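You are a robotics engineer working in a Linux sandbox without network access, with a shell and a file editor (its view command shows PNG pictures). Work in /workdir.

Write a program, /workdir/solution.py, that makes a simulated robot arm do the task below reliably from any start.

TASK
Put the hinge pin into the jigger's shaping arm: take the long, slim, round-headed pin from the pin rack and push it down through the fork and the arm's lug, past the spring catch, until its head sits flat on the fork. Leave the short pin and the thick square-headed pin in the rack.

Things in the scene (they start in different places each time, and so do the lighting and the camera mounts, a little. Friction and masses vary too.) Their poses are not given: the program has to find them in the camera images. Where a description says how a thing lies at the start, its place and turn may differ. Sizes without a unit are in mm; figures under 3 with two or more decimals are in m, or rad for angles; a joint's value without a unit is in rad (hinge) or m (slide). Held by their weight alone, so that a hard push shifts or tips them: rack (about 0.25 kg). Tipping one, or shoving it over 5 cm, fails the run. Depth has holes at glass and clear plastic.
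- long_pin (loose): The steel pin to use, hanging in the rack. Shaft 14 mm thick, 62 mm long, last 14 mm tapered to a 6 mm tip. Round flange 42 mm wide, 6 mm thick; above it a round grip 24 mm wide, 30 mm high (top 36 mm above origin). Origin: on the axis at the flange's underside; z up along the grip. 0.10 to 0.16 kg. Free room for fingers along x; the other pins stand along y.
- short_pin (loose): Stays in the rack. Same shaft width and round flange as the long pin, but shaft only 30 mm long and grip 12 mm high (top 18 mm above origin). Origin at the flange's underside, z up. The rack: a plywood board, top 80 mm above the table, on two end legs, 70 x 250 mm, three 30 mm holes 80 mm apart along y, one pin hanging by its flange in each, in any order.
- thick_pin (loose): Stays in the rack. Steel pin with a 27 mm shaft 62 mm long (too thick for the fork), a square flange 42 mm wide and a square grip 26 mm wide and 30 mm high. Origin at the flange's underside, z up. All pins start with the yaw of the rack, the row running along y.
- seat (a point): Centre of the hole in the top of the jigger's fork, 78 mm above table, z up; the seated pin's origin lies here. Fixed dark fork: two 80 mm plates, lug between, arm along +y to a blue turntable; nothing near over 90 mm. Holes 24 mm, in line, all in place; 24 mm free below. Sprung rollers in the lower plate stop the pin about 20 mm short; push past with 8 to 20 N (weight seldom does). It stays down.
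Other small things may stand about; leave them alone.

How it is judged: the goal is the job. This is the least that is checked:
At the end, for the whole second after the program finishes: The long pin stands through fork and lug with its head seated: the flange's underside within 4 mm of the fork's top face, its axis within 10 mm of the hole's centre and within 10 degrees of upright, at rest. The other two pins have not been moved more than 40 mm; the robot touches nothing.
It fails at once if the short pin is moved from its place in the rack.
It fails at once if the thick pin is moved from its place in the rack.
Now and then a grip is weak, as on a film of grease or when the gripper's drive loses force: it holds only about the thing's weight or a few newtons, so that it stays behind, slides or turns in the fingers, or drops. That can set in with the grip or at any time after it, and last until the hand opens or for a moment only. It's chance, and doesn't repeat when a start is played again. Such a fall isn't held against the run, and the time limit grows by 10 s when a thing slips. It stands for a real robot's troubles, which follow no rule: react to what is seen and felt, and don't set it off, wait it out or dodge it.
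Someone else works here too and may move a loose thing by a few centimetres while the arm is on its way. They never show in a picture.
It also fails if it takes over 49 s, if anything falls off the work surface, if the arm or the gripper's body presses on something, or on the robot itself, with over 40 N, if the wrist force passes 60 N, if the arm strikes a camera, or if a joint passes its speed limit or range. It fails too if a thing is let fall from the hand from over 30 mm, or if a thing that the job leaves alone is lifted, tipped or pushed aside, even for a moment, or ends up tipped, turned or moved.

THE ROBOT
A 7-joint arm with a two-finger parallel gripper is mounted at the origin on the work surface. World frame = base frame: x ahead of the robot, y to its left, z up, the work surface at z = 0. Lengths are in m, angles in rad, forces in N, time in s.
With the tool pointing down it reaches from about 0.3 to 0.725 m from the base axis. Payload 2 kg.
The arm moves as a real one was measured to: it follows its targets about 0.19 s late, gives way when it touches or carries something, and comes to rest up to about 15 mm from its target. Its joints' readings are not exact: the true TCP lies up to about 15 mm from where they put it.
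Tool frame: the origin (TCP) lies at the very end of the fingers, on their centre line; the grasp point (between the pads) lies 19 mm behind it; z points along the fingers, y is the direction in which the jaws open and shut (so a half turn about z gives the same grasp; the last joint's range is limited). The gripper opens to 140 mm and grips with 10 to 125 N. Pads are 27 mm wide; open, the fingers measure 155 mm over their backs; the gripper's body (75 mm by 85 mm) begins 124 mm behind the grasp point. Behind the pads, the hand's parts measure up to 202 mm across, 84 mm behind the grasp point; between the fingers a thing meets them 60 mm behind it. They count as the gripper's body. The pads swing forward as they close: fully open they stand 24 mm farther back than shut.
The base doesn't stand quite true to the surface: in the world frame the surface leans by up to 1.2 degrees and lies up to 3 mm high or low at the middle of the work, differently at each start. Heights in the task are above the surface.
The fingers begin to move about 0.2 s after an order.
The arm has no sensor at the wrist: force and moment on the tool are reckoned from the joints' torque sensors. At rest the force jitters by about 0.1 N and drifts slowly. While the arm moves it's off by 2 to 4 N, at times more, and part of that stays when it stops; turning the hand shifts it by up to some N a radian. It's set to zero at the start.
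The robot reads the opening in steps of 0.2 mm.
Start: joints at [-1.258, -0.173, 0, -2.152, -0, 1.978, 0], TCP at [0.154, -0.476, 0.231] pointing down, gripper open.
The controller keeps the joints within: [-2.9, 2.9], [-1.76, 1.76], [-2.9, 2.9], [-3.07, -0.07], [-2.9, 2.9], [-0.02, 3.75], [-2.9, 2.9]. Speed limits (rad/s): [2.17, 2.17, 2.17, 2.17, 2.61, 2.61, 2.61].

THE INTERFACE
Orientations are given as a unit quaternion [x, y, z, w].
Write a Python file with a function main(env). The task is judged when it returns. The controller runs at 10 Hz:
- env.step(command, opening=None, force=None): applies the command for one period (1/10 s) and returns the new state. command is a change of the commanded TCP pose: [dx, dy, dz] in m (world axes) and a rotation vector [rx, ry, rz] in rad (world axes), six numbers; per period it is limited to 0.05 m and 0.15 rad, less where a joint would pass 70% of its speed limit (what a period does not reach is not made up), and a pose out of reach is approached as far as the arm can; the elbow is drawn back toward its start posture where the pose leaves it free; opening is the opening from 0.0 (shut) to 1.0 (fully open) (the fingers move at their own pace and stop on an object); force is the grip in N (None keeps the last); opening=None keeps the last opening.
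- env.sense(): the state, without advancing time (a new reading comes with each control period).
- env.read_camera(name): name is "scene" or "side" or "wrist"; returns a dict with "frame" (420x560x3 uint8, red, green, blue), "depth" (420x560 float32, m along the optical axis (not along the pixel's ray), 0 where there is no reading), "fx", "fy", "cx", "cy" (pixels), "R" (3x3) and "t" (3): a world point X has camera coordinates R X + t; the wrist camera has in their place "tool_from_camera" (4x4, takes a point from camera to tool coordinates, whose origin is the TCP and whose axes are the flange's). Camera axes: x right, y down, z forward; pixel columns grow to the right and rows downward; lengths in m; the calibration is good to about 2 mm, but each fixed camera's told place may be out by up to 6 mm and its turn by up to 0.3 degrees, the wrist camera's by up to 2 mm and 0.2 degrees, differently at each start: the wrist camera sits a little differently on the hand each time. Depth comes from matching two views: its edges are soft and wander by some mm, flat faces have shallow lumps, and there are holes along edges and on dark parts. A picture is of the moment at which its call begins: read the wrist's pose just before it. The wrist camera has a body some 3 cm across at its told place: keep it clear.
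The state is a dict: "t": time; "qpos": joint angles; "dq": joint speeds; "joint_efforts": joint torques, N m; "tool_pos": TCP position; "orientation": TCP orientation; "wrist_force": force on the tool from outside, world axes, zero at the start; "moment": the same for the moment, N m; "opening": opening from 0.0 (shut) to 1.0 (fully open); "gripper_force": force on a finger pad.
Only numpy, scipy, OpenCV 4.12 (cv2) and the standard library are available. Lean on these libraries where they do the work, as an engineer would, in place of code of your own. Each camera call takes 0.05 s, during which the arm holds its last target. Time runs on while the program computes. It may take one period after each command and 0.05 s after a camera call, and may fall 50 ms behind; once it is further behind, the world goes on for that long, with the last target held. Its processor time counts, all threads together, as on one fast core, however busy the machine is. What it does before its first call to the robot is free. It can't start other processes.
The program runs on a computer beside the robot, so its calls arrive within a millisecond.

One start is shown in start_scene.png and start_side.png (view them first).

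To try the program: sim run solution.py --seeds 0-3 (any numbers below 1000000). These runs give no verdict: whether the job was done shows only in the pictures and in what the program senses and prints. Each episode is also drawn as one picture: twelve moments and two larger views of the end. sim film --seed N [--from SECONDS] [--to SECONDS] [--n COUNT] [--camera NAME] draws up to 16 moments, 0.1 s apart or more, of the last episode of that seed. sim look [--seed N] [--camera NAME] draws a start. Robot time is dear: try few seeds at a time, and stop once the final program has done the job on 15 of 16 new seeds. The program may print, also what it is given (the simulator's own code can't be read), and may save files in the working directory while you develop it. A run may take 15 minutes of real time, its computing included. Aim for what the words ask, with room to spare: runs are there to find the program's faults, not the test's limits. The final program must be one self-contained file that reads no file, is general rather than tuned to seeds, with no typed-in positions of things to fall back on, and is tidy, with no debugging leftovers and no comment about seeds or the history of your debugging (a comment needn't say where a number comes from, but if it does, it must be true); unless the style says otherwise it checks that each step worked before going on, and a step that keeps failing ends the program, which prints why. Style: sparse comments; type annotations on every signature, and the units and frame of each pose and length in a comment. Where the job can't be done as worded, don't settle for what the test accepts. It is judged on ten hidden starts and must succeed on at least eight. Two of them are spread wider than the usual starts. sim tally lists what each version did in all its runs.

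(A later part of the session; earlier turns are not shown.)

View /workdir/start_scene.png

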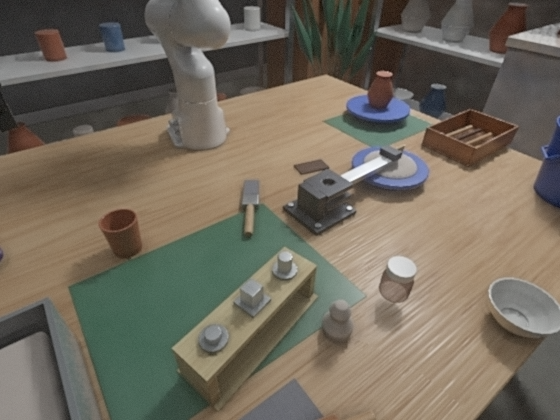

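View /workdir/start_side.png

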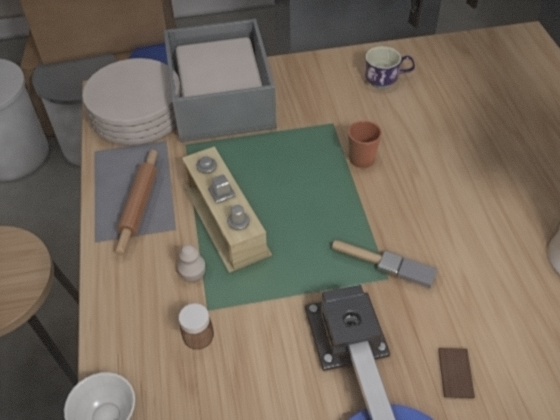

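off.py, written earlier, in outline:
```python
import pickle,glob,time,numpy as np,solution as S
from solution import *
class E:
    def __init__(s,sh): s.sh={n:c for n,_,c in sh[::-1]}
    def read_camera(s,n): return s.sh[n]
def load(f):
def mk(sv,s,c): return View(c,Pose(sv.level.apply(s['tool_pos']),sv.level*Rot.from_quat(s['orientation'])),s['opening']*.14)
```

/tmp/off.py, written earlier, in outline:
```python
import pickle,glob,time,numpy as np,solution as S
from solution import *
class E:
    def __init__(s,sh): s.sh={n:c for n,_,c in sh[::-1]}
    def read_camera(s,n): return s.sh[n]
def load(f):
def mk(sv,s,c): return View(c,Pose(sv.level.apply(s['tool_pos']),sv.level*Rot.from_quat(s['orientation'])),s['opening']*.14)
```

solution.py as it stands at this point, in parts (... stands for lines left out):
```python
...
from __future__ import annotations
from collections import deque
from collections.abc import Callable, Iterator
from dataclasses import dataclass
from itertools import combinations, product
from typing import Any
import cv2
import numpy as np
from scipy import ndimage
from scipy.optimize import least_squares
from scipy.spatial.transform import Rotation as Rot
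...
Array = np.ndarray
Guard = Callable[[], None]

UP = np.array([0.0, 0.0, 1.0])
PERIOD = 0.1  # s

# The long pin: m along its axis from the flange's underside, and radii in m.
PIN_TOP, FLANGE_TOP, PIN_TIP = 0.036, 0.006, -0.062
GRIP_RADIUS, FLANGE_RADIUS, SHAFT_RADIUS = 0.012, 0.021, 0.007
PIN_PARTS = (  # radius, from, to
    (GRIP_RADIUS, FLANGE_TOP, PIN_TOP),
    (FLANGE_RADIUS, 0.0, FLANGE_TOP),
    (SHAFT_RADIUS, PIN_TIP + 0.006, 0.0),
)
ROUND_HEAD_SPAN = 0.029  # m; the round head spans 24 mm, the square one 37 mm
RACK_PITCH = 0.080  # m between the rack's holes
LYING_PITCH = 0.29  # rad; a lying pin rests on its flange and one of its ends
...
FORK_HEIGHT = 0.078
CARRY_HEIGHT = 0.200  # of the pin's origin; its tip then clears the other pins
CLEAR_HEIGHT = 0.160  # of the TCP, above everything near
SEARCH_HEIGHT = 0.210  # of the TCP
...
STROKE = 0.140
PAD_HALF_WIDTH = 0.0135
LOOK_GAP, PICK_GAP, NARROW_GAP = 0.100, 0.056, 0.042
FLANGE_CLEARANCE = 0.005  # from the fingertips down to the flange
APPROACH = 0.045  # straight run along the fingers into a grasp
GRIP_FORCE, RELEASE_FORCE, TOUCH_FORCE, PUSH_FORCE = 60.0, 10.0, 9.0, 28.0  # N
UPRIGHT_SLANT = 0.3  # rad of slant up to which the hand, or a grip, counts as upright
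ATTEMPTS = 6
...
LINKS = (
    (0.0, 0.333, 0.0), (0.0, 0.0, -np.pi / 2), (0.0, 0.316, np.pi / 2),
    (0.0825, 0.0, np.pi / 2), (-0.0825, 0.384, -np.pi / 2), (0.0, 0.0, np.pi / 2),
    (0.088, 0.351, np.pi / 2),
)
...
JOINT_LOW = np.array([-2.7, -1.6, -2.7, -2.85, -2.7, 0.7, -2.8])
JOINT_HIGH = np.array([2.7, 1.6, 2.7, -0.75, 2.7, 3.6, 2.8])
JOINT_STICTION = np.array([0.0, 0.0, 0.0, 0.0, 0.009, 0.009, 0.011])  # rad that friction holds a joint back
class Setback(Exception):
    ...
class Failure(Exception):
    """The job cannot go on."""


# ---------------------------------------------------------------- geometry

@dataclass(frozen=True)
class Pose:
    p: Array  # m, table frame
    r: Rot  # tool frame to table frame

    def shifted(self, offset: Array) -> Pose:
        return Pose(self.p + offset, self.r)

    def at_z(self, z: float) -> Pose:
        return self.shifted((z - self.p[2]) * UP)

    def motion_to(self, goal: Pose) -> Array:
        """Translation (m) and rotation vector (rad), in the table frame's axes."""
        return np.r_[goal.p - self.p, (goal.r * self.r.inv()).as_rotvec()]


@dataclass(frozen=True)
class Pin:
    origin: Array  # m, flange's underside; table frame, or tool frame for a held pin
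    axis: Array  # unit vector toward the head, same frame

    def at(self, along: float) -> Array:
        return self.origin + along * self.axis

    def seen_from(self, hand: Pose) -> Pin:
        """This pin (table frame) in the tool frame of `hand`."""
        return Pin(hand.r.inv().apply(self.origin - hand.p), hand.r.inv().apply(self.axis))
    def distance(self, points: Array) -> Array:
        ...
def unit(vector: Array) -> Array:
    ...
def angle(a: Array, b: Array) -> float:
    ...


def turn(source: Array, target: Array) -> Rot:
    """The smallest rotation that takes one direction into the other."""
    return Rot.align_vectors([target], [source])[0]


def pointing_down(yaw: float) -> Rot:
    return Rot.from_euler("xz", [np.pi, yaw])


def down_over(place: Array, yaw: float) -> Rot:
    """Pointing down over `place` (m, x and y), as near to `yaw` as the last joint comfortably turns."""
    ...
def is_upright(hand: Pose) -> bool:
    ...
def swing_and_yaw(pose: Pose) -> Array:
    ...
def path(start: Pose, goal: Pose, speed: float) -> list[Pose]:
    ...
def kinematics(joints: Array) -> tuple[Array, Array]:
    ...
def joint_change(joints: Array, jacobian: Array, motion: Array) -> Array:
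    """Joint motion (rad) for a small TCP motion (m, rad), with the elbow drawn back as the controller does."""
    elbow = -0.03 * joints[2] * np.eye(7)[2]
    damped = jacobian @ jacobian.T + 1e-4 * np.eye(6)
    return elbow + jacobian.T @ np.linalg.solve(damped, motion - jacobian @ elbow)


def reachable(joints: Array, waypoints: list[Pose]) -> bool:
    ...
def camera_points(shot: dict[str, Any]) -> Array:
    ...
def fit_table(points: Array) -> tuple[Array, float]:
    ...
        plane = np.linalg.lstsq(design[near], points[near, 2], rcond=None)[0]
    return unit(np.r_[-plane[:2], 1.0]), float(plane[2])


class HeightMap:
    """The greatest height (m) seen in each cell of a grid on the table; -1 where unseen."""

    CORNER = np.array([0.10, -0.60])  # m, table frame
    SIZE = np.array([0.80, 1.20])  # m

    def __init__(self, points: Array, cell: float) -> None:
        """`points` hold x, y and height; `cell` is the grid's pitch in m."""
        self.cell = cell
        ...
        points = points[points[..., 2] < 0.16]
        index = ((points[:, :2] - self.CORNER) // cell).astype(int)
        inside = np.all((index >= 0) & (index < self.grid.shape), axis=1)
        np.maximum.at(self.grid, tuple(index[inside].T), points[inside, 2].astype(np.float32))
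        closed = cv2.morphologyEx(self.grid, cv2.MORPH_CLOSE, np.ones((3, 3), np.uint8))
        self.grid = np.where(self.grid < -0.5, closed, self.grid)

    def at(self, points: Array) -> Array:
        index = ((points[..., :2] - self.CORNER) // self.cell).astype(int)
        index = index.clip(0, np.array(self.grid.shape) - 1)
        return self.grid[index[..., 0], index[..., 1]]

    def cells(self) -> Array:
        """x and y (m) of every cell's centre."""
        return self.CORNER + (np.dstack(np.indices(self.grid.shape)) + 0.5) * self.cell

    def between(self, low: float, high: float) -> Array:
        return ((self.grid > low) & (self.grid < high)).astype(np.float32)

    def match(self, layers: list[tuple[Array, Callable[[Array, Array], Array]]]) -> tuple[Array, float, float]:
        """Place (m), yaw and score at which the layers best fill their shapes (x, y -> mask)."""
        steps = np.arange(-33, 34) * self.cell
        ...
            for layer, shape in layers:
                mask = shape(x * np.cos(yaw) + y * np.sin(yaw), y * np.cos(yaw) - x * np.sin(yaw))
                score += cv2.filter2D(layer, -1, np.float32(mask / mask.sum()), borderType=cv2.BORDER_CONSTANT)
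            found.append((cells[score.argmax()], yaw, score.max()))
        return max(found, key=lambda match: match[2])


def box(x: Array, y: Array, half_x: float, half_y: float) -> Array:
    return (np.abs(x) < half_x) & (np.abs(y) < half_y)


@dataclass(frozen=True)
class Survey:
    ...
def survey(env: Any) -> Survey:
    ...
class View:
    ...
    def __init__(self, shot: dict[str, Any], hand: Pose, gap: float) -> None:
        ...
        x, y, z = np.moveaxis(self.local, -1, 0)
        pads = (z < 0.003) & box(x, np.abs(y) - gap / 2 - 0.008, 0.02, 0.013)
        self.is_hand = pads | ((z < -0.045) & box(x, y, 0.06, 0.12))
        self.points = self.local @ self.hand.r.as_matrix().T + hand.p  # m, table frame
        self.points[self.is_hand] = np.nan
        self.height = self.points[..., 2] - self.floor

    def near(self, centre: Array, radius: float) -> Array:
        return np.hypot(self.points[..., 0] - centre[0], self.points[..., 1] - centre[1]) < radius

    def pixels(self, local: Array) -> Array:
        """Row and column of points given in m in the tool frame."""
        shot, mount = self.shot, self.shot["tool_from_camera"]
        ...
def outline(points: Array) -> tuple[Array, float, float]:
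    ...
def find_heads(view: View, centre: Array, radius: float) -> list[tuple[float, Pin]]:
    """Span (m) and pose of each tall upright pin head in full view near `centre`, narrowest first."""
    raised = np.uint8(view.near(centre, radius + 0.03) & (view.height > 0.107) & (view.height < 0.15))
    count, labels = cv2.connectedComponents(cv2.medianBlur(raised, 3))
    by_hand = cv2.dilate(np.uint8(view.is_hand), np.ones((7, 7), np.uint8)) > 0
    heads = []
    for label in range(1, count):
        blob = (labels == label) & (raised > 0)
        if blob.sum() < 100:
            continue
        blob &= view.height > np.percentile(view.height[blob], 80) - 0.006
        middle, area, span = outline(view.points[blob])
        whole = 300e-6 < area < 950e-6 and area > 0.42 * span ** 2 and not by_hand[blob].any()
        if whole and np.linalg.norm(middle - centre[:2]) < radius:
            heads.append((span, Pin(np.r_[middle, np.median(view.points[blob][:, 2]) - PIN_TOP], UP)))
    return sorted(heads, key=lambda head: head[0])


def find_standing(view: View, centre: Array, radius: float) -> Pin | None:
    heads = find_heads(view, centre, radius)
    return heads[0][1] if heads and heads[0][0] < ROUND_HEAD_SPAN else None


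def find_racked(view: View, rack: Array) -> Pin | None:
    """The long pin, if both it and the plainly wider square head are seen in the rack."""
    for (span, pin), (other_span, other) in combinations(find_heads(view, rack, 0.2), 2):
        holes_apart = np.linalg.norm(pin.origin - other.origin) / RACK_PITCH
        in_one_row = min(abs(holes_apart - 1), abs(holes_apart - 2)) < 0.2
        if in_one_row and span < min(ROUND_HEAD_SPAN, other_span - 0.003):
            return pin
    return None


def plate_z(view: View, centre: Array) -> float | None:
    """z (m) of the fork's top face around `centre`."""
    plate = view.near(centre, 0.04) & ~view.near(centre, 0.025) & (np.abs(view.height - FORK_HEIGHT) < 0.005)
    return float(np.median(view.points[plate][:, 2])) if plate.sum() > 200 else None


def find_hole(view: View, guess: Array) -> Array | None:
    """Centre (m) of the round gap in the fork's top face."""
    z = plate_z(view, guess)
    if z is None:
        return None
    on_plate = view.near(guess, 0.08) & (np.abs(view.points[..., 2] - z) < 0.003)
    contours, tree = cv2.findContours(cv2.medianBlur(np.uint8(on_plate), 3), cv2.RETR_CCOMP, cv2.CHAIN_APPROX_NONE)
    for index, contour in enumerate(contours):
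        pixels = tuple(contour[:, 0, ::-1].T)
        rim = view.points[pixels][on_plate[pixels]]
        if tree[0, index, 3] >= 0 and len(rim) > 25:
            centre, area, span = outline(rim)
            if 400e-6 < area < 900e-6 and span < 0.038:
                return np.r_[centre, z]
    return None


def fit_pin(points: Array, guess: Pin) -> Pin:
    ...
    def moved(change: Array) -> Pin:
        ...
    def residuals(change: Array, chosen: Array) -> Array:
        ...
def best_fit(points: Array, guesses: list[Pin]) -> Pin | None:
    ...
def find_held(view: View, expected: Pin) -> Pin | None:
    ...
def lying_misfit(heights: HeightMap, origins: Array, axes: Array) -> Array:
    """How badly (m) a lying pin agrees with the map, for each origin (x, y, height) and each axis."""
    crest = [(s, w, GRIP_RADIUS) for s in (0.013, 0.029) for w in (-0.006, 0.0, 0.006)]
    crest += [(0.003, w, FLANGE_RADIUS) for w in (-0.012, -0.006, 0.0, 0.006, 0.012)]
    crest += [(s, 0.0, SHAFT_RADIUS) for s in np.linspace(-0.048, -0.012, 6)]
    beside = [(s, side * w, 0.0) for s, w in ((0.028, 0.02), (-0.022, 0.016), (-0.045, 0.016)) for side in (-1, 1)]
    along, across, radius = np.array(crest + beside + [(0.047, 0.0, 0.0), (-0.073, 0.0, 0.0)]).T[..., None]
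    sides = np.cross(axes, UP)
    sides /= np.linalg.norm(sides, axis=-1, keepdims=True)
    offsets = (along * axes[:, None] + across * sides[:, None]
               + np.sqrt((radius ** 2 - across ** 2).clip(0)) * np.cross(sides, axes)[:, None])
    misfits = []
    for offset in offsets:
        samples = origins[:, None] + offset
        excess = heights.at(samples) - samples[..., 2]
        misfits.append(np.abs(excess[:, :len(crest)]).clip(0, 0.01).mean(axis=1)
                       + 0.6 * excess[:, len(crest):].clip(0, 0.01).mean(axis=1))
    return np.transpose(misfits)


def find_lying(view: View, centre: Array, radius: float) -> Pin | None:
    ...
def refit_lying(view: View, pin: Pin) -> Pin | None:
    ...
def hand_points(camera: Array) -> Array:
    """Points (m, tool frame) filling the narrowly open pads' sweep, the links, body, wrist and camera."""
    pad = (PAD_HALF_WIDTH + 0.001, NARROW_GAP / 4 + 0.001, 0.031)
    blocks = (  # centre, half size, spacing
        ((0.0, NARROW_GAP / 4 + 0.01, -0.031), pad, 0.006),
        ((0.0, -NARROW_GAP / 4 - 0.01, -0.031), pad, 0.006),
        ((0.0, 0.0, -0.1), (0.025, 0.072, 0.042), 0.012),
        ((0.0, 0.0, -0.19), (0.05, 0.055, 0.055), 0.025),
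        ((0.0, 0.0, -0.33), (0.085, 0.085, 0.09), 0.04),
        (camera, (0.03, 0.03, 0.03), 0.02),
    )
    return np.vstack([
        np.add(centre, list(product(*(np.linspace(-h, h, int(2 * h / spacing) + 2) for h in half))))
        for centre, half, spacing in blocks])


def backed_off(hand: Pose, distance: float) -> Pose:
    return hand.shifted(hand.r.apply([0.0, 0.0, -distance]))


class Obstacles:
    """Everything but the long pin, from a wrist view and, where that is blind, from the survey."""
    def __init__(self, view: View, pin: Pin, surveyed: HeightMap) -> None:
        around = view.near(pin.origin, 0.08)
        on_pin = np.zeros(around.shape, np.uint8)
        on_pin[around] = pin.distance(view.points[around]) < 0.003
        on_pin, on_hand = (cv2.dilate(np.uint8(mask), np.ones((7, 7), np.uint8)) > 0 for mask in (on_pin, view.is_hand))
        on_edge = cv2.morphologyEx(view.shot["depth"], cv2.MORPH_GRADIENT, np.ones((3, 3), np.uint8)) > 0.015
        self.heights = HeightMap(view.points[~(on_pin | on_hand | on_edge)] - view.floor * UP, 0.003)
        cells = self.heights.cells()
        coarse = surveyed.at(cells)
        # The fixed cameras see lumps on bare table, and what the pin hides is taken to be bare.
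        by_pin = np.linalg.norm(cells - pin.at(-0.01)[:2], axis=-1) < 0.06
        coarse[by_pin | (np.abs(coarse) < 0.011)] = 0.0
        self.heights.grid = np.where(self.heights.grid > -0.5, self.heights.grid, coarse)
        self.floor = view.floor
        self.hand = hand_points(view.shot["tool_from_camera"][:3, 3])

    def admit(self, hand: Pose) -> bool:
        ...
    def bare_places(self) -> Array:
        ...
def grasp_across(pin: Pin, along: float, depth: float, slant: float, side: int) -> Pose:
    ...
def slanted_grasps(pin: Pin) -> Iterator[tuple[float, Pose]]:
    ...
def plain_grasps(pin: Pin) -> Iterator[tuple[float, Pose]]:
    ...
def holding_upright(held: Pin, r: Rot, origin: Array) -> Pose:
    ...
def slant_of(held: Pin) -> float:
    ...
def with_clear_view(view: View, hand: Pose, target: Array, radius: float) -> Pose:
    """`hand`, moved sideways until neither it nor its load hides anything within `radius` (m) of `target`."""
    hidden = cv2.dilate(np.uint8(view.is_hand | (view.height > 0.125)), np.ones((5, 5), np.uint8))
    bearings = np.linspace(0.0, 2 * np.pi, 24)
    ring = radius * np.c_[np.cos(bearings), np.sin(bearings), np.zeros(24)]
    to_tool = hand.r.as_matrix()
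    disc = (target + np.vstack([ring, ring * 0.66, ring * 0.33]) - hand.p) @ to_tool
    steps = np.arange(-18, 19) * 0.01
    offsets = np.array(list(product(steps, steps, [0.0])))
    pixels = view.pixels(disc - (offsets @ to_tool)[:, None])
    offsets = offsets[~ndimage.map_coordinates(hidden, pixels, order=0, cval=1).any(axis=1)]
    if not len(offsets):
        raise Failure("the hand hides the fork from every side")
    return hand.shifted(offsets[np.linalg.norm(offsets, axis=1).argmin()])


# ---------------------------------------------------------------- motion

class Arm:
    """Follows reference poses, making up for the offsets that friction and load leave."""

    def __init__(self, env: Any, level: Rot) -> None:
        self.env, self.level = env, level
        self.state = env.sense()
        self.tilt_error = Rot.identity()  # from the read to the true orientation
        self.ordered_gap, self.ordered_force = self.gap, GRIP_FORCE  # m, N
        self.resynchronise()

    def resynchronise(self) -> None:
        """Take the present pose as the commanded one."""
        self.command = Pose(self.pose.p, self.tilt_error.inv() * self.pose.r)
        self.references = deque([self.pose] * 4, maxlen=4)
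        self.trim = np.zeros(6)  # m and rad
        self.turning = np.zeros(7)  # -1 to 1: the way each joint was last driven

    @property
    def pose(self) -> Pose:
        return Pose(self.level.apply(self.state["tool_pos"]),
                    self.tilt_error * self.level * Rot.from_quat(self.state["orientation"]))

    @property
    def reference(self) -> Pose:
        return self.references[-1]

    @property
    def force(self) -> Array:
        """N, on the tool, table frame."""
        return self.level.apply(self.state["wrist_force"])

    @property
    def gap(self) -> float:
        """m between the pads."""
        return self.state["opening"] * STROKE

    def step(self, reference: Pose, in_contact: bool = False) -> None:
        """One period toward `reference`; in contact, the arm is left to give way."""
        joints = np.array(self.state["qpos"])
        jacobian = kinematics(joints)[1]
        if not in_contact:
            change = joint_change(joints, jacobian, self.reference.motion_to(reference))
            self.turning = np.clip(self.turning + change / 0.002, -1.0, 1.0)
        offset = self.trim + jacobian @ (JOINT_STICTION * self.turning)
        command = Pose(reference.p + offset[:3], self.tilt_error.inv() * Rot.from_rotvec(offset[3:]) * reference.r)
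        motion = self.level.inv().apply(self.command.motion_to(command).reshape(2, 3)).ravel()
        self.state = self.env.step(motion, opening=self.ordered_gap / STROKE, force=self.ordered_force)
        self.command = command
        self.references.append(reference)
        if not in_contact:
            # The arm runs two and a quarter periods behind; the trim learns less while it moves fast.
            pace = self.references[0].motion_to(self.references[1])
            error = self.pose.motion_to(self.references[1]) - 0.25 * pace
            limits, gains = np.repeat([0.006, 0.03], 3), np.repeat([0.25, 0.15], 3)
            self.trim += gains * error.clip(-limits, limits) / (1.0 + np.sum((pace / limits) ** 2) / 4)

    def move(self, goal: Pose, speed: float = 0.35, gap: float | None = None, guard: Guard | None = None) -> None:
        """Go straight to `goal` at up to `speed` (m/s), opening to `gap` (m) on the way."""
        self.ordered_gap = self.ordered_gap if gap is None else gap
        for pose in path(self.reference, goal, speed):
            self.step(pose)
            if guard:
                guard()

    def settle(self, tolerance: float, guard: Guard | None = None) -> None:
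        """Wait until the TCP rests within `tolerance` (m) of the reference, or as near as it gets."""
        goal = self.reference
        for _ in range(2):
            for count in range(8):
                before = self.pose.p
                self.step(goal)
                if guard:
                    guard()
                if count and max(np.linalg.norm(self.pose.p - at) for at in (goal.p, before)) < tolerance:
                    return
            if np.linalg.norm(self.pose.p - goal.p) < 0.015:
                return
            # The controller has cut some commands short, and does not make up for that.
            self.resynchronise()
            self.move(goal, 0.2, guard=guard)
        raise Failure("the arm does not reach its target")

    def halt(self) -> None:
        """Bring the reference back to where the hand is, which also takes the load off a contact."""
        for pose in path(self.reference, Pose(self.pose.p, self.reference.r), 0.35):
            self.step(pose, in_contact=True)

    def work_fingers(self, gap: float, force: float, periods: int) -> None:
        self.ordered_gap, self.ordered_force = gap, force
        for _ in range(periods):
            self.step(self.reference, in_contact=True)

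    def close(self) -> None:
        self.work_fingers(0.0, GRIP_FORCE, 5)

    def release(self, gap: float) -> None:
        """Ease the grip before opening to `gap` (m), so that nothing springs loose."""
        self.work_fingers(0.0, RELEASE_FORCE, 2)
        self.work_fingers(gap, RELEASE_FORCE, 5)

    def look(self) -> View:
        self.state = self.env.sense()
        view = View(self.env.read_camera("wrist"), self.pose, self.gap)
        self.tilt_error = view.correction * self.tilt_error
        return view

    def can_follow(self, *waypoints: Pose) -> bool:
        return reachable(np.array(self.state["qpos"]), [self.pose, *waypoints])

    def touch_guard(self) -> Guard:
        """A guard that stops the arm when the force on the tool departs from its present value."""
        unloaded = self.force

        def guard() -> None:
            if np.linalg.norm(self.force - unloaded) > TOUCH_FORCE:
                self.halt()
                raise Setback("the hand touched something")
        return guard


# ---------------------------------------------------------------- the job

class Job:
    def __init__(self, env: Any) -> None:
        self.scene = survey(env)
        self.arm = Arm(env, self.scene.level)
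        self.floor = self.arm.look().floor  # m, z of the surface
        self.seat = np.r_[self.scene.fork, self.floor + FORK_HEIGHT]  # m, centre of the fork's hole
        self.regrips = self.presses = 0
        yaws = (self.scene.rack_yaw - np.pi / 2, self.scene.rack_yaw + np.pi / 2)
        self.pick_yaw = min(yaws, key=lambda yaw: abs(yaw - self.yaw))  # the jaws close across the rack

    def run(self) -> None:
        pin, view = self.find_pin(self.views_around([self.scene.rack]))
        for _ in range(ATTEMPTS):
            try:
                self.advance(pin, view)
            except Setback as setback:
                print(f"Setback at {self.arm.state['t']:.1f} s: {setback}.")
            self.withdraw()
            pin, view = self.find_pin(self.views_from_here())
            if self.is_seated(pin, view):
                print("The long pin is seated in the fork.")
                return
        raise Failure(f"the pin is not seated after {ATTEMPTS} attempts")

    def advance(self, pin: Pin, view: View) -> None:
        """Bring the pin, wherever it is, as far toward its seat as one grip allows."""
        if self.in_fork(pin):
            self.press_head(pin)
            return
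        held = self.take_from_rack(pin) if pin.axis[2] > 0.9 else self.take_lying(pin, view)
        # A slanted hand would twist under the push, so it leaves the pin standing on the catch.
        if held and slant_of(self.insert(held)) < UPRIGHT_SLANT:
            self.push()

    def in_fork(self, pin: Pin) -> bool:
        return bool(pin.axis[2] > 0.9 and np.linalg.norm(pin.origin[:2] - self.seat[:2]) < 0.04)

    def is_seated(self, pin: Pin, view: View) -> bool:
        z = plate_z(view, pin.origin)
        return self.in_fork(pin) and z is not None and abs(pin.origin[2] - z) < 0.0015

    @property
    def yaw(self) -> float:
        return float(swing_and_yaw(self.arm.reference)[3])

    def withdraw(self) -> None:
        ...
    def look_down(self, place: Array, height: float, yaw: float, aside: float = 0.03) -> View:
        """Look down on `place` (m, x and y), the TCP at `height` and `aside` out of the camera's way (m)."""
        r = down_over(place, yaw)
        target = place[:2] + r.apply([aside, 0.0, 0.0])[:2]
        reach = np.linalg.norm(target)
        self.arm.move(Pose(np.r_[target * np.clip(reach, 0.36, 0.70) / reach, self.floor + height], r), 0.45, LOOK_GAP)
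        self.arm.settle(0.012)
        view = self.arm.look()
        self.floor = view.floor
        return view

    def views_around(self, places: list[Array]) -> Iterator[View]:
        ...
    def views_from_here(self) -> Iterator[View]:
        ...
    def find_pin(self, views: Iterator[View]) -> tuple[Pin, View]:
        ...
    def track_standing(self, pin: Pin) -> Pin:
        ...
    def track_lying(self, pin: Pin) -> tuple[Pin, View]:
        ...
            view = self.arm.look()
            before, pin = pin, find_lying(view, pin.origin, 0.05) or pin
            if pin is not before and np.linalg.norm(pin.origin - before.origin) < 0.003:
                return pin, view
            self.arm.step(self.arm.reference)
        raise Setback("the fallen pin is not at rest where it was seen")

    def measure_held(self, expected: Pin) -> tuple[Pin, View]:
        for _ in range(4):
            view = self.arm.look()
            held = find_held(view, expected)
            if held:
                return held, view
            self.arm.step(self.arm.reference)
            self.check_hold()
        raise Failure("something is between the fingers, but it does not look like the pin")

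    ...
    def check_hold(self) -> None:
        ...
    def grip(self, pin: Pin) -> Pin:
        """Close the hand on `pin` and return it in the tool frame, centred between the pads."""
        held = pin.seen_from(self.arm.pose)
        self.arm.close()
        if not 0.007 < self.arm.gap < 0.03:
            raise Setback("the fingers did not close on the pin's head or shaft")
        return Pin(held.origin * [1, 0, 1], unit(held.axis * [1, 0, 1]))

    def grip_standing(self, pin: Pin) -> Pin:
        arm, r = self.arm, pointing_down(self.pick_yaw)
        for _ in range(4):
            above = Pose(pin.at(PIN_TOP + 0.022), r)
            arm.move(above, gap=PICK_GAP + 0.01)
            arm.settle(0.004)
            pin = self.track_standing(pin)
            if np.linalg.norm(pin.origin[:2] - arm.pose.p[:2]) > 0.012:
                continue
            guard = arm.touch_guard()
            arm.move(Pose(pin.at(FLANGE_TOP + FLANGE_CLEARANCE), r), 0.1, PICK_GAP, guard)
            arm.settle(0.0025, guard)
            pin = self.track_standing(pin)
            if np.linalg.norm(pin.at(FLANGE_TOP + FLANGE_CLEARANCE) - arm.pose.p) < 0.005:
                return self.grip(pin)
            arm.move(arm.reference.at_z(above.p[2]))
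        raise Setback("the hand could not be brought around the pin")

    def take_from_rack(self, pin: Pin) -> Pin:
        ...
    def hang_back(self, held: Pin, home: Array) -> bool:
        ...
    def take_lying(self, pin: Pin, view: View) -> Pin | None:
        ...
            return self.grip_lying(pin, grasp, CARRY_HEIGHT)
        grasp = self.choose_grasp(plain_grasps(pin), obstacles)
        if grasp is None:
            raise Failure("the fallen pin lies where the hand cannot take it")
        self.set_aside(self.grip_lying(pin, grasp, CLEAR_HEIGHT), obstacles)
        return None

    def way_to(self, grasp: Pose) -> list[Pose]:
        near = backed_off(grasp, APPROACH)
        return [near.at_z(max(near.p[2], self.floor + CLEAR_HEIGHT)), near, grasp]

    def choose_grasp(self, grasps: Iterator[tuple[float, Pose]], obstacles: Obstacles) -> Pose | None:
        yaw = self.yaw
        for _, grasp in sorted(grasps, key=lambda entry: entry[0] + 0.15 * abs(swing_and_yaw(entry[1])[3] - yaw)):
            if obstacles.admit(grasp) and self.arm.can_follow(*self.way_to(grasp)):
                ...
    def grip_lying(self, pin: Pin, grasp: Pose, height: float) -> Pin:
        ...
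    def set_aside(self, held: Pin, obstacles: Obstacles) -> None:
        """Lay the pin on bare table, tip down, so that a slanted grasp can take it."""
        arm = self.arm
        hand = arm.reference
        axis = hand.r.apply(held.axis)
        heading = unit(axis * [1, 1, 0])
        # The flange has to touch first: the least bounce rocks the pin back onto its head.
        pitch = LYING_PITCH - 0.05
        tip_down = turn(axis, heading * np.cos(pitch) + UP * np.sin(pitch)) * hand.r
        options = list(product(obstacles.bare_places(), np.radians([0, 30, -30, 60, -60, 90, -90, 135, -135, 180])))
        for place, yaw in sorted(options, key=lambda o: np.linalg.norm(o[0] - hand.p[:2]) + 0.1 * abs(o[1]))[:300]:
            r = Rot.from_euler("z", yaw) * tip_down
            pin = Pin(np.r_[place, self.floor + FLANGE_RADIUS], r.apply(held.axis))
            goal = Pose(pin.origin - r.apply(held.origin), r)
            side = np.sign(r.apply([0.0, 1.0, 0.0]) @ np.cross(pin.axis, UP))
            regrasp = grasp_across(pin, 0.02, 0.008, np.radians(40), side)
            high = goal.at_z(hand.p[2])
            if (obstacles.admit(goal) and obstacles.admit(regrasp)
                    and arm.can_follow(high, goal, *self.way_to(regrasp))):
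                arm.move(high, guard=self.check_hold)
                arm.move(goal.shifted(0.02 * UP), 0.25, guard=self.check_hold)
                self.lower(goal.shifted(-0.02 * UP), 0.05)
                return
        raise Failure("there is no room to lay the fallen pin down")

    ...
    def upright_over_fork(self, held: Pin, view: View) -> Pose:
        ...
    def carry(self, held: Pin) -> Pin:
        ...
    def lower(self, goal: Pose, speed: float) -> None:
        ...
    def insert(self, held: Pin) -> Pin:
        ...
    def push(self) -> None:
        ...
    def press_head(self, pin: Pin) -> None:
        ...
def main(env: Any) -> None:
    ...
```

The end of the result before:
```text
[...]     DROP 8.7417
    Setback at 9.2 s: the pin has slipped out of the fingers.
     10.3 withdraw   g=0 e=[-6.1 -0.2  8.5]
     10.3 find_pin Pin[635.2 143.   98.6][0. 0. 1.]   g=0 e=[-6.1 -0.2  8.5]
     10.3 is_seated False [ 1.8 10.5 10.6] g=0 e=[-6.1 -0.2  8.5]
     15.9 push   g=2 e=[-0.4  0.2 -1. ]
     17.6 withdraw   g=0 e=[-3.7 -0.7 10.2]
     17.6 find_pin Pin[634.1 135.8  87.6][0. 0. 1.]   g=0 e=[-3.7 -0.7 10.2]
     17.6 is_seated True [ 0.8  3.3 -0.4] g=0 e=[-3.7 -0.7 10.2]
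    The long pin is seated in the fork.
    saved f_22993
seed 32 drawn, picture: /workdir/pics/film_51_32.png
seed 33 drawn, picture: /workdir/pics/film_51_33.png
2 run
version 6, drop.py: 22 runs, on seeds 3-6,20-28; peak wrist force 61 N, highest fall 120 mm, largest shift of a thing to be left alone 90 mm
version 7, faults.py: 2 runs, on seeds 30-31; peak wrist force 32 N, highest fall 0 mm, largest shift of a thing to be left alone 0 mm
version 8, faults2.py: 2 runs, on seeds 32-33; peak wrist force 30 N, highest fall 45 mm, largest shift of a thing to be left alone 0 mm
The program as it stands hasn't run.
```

```bash
cd /workdir; python3 - <<'E'
s=open('solution.py').read()
def rep(a,b):
    global s
    assert s.count(a)==1,(s.count(a),a); s=s.replace(a,b)
def note(sig,c): rep(sig+"\n",sig+"  # "+c+"\n")
note("    def shifted(self, offset: Array) -> Pose:","m, table frame")
note("    def at_z(self, z: float) -> Pose:","m, table frame")
note("    def at(self, along: float) -> Array:","m along the axis from the origin")
note("def pointing_down(yaw: float) -> Rot:","rad, of the tool's x axis in the table frame")
note("    def at(self, points: Array) -> Array:","m, table frame")
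note("    def between(self, low: float, high: float) -> Array:","heights, m")
note("def box(x: Array, y: Array, half_x: float, half_y: float) -> Array:","m, in any one frame")
note("    def near(self, centre: Array, radius: float) -> Array:","m, table frame, seen from above")
note("def backed_off(hand: Pose, distance: float) -> Pose:","m, back along the fingers")
note("    def work_fingers(self, gap: float, force: float, periods: int) -> None:","m, N")
note("    def pose(self) -> Pose:","of the TCP, table frame")
note("    def reference(self) -> Pose:","where the TCP is meant to be, table frame")
note("    def yaw(self) -> float:","rad, of the hand in the table frame")
rep("def find_standing(view: View, centre: Array, radius: float) -> Pin | None:\n",'def find_standing(view: View, centre: Array, radius: float) -> Pin | None:\n    """The long pin, if it stands within `radius` (m) of `centre` (m)."""\n')
rep("in full view near `centre`, narrowest first.","in full view near `centre` (m), narrowest first.")
rep("are seen in the rack.","are seen in the rack at `rack` (m).")
rep("top face around `centre`.","top face around `centre` (m).")
rep("Centre (m) of the round gap in the fork's top face.","Centre (m) of the round gap in the fork's top face, near `guess` (m).")
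rep("with the elbow drawn back as the controller does.","with the elbow slowly drawn back.")
rep("    def way_to(self, grasp: Pose) -> list[Pose]:\n",'    def way_to(self, grasp: Pose) -> list[Pose]:\n        """Poses (table frame) that lead down and then along the fingers into `grasp`."""\n')
rep("    def measure_held(self, expected: Pin) -> tuple[Pin, View]:\n",'    def measure_held(self, expected: Pin) -> tuple[Pin, View]:\n        """The held pin in the tool frame, and the view that showed it."""\n')
rep("    def grip_standing(self, pin: Pin) -> Pin:\n",'    def grip_standing(self, pin: Pin) -> Pin:\n        """Come down around the pin, following it if it is moved, and grip; returns it in the tool frame."""\n')
rep("    crest = [(s, w, GRIP_RADIUS)","    # Samples on the pin and beside it: m along the axis, m across it, radius in m.\n    crest = [(s, w, GRIP_RADIUS)")
rep("PIN_PARTS = (  # radius, from, to","PIN_PARTS = (  # radius, from, to; the shaft without the thin end of its taper")
rep("    blocks = (  # centre, half size, spacing","    blocks = (  # centre, half size, spacing; m")
rep("        self.floor = view.floor\n        self.hand = hand_points","        self.floor = view.floor  # m, z of the surface\n        self.hand = hand_points")
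rep("            side = np.sign(r.apply([0.0, 1.0, 0.0]) @ np.cross(pin.axis, UP))","            side = int(np.sign(r.apply([0.0, 1.0, 0.0]) @ np.cross(pin.axis, UP)))")
open('solution.py','w').write(s)
E
awk 'length>120{print FILENAME": "FNR}' solution.py; sim run solution.py --seeds 100-107; sim tally | tail -2
```

```text
seed 100: ran (18.17 s, 0.37 s of it while the program computed)
  peaks (forces smoothed over 0.04 s; joint_speed as a share of its limit): {'wrist_N': 28.52, 'joint_speed': 0.38}
  printed:
    The long pin is seated in the fork.
seed 101: ran (17.77 s, 0.37 s of it while the program computed)
  peaks (forces smoothed over 0.04 s; joint_speed as a share of its limit): {'wrist_N': 31.13, 'joint_speed': 0.52}
  printed:
    The long pin is seated in the fork.
seed 102: ran (17.34 s, 0.34 s of it while the program computed)
  peaks (forces smoothed over 0.04 s; joint_speed as a share of its limit): {'wrist_N': 29.26, 'joint_speed': 0.4}
  printed:
    The long pin is seated in the fork.
seed 103: ran (17.54 s, 0.34 s of it while the program computed)
  peaks (forces smoothed over 0.04 s; joint_speed as a share of its limit): {'wrist_N': 29.65, 'joint_speed': 0.34}
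  printed:
    The long pin is seated in the fork.
seed 104: ran (17.64 s, 0.34 s of it while the program computed)
  peaks (forces smoothed over 0.04 s; joint_speed as a share of its limit): {'wrist_N': 28.14, 'joint_speed': 0.42}
  printed:
    The long pin is seated in the fork.
seed 105: ran (18.61 s, 0.31 s of it while the program computed)
  peaks (forces smoothed over 0.04 s; joint_speed as a share of its limit): {'wrist_N': 31.45, 'joint_speed': 0.41}
  printed:
    The long pin is seated in the fork.
seed 106: ran (16.52 s, 0.32 s of it while the program computed)
  peaks (forces smoothed over 0.04 s; joint_speed as a share of its limit): {'wrist_N': 30.25, 'joint_speed': 0.3}
  printed:
    The long pin is seated in the fork.
seed 107: ran (16.75 s, 0.35 s of it while the program computed)
  peaks (forces smoothed over 0.04 s; joint_speed as a share of its limit): {'wrist_N': 27.8, 'joint_speed': 0.36}
  printed:
    The long pin is seated in the fork.
seed 100 drawn, picture: /workdir/pics/film_59_100.png
seed 101 drawn, picture: /workdir/pics/film_59_101.png
seed 102 drawn, picture: /workdir/pics/film_59_102.png
seed 103 drawn, picture: /workdir/pics/film_59_103.png
seed 104 drawn, picture: /workdir/pics/film_59_104.png
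seed 105 drawn, picture: /workdir/pics/film_59_105.png
seed 106 drawn, picture: /workdir/pics/film_59_106.png
seed 107 drawn, picture: /workdir/pics/film_59_107.png
8 run
version 8, faults2.py: 2 runs, on seeds 32-33; peak wrist force 30 N, highest fall 45 mm, largest shift of a thing to be left alone 0 mm
version 9, solution.py as it stands: 8 runs, on seeds 100-107; peak wrist force 31 N, highest fall 0 mm, largest shift of a thing to be left alone 0 mm
```

```bash
cd /workdir; sim run solution.py --seeds 108-115 | grep -v drawn; sim tally | tail -1; python3 -c "
import cv2,glob,numpy as np
ims=[cv2.resize(cv2.imread(glob.glob(f'pics/film_*_{s}.png')[0])[675:],None,fx=.55,fy=.55,interpolation=cv2.INTER_AREA) for s in range(100,116)]
ims+=[ims[0]*0]*2
cv2.imwrite('pics/ends.png',np.vstack([np.hstack(ims[i:i+3]) for i in range(0,18,3)]))"
```

View /workdir/pics/ends.png

```text
seed 108: ran (17.36 s, 0.36 s of it while the program computed)
  peaks (forces smoothed over 0.04 s; joint_speed as a share of its limit): {'wrist_N': 28.4, 'joint_speed': 0.35}
  printed:
    The long pin is seated in the fork.
seed 109: ran (17.05 s, 0.35 s of it while the program computed)
  peaks (forces smoothed over 0.04 s; joint_speed as a share of its limit): {'wrist_N': 28.76, 'joint_speed': 0.46}
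  printed:
    The long pin is seated in the fork.
seed 110: ran (16.84 s, 0.34 s of it while the program computed)
  peaks (forces smoothed over 0.04 s; joint_speed as a share of its limit): {'wrist_N': 28.52, 'joint_speed': 0.43}
  printed:
    The long pin is seated in the fork.
seed 111: ran (18.12 s, 0.33 s of it while the program computed)
  peaks (forces smoothed over 0.04 s; joint_speed as a share of its limit): {'wrist_N': 31.69, 'joint_speed': 0.44}
  printed:
    The long pin is seated in the fork.
seed 112: ran (17.63 s, 0.33 s of it while the program computed)
  peaks (forces smoothed over 0.04 s; joint_speed as a share of its limit): {'wrist_N': 28.62, 'joint_speed': 0.42}
  printed:
    The long pin is seated in the fork.
seed 113: ran (16.66 s, 0.36 s of it while the program computed)
  peaks (forces smoothed over 0.04 s; joint_speed as a share of its limit): {'wrist_N': 28.85, 'joint_speed': 0.43}
  printed:
    The long pin is seated in the fork.
seed 114: ran (16.45 s, 0.35 s of it while the program computed)
  peaks (forces smoothed over 0.04 s; joint_speed as a share of its limit): {'wrist_N': 28.99, 'joint_speed': 0.27}
  printed:
    The long pin is seated in the fork.
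seed 115: ran (17.73 s, 0.33 s of it while the program computed)
  peaks (forces smoothed over 0.04 s; joint_speed as a share of its limit): {'wrist_N': 29.74, 'joint_speed': 0.34}
  printed:
    The long pin is seated in the fork.
8 run
version 9, solution.py as it stands: 16 runs, on seeds 100-115; peak wrist force 32 N, highest fall 0 mm, largest shift of a thing to be left alone 0 mm
```

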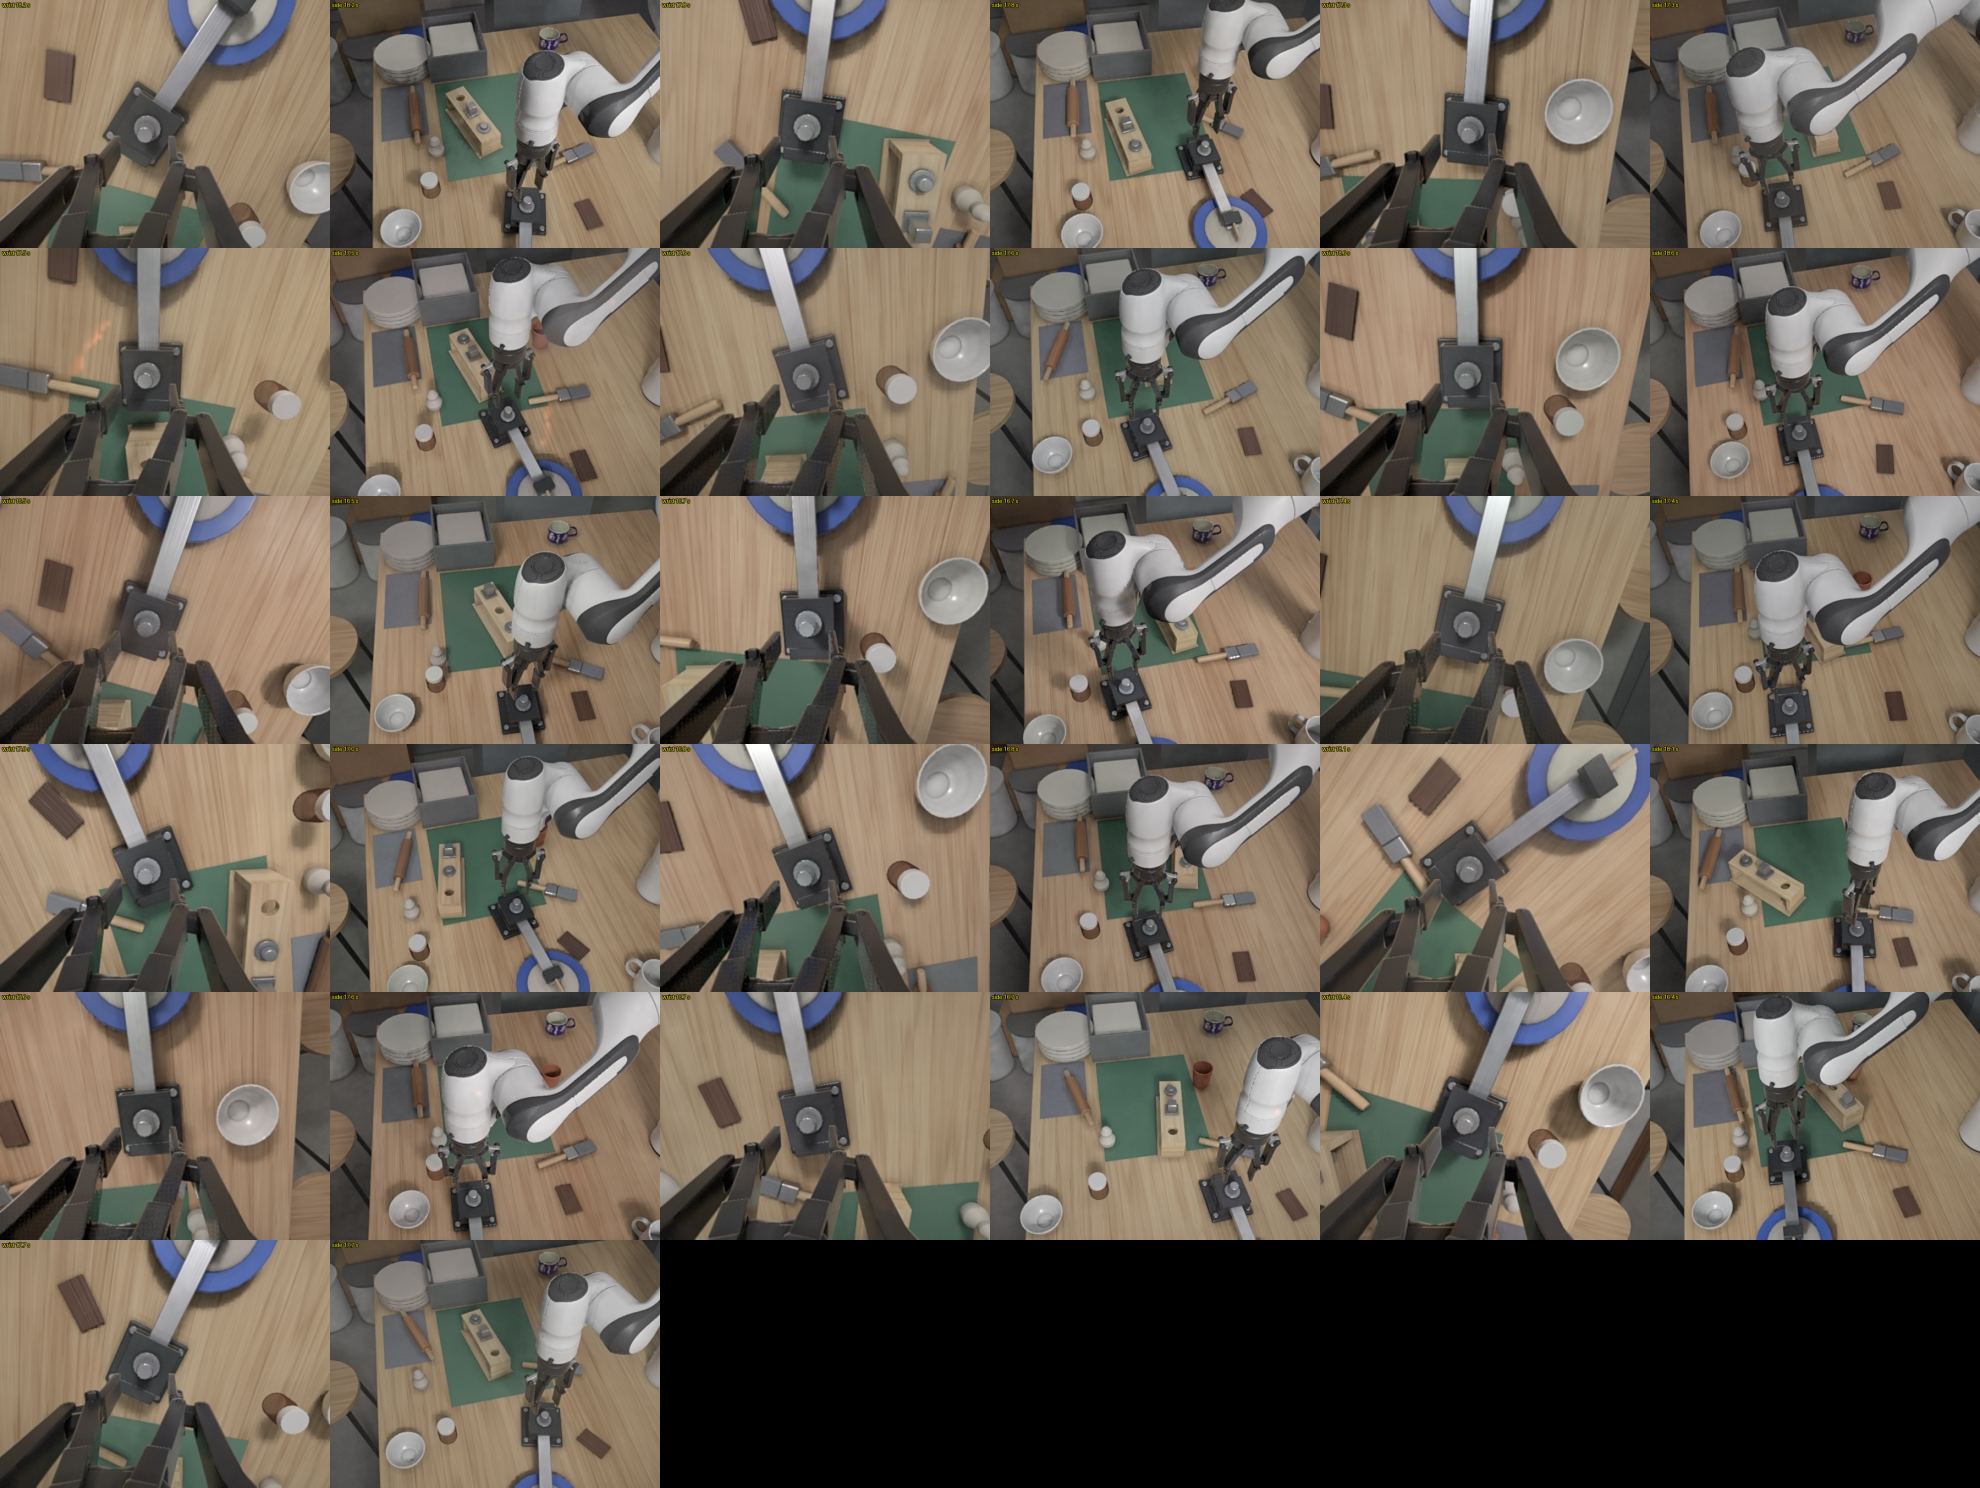

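```bash
cd /workdir; cat > off6.py <<'E'
from off import *
class Env:
    def __init__(s,shots,w): s.fixed={n:c for n,_,c in shots if n!='wrist'}; s.w=w
    def sense(s): return s.w[0]
    def step(s,*a,**k): return s.w[0]
    def read_camera(s,n): return s.w[1] if n=='wrist' else s.fixed[n]
for f in sorted(glob.glob('data/x_*')):
    log,shots=pickle.load(open(f,'rb')); W=[(s,c) for n,s,c in shots if n=='wrist' and 8<s['t']<15 and s['opening']>.35]
    for w in W[::-1]:
        j=Job(Env(shots,w)); v=j.arm.look(); p=find_lying(v,v.hand.p,.35)
        if p: break
    else: print(f,'not in these frames'); continue
    j.arm.settle=lambda *a:None; j.arm.move=lambda *a,**k:None; out=[]
    j.grip_lying=lambda pin,g,h:out.append('direct' if h==CARRY_HEIGHT else 'set aside') or pin; j.set_aside=lambda *a:None
    try: j.take_lying(p,v); print(f,out)
    except (Failure,Setback) as e: print(f,e)
E
python3 off6.py; python3 - <<'E'
import ast
t=ast.parse(open('/workdir/solution.py').read())
for n in ast.walk(t):
    if isinstance(n,ast.FunctionDef) and (n.returns is None or any(a.annotation is None and a.arg!='self' for a in n.args.args)): print('unannotated',n.name)
src=open('/workdir/solution.py').read(); import re
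names=[n.name for n in ast.walk(t) if isinstance(n,(ast.FunctionDef,ast.ClassDef))]+re.findall(r'\b[A-Z][A-Z_]{2,}\b',src)
print('unused',{n for n in names if len(re.findall(r'\b'+n+r'\b',src))<2})
E
grep -n -i -e seed -e 'open(' -e debug solution.py; mkdir -p dev && mv base.py d1.py d2.py dev.py drop.py ex1.py faults*.py fr.py grab.py k.py off*.py rec.py td.py v1.py viz.py z.py data dev/; rm -rf __pycache__; ls; sim tally
```

```text
data/x_18056.pkl ['set aside']
data/x_18162.pkl ['direct']
data/x_18833.pkl ['direct']
data/x_20584.pkl ['set aside']
data/x_22493.pkl ['direct']
data/x_22771.pkl ['direct']
data/x_22950.pkl ['direct']
data/x_24009.pkl ['direct']
data/x_24557.pkl ['direct']
data/x_25354.pkl ['direct']
data/x_25685.pkl ['direct']
data/x_28374.pkl ['direct']
data/x_28431.pkl ['direct']
unused {'MORPH_GRADIENT', 'RETR_CCOMP', 'BORDER_CONSTANT', 'CHAIN_APPROX_NONE', 'MORPH_CLOSE', 'main'}
dev
pics
solution.py
start_scene.png
start_side.png
version 1, grab.py: 8 runs, on seeds 0-7; peak wrist force 0 N, highest fall 0 mm, largest shift of a thing to be left alone 0 mm
version 2, ex1.py: 2 runs, on seeds 0-1; peak wrist force 2 N, highest fall 0 mm, largest shift of a thing to be left alone 0 mm
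version 3, d1.py: 3 runs, on seeds 0-2; peak wrist force 30 N, highest fall 0 mm, largest shift of a thing to be left alone 0 mm
version 4, d2.py: 6 runs, on seeds 3-8; peak wrist force 5 N, highest fall 107 mm, largest shift of a thing to be left alone 59 mm
version 5, dev.py: 6 runs, on seeds 10-15; peak wrist force 31 N, highest fall 0 mm, largest shift of a thing to be left alone 0 mm
version 6, drop.py: 22 runs, on seeds 3-6,20-28; peak wrist force 61 N, highest fall 120 mm, largest shift of a thing to be left alone 90 mm
version 7, faults.py: 2 runs, on seeds 30-31; peak wrist force 32 N, highest fall 0 mm, largest shift of a thing to be left alone 0 mm
version 8, faults2.py: 2 runs, on seeds 32-33; peak wrist force 30 N, highest fall 45 mm, largest shift of a thing to be left alone 0 mm
version 9, solution.py as it stands: 16 runs, on seeds 100-115; peak wrist force 32 N, highest fall 0 mm, largest shift of a thing to be left alone 0 mm
```

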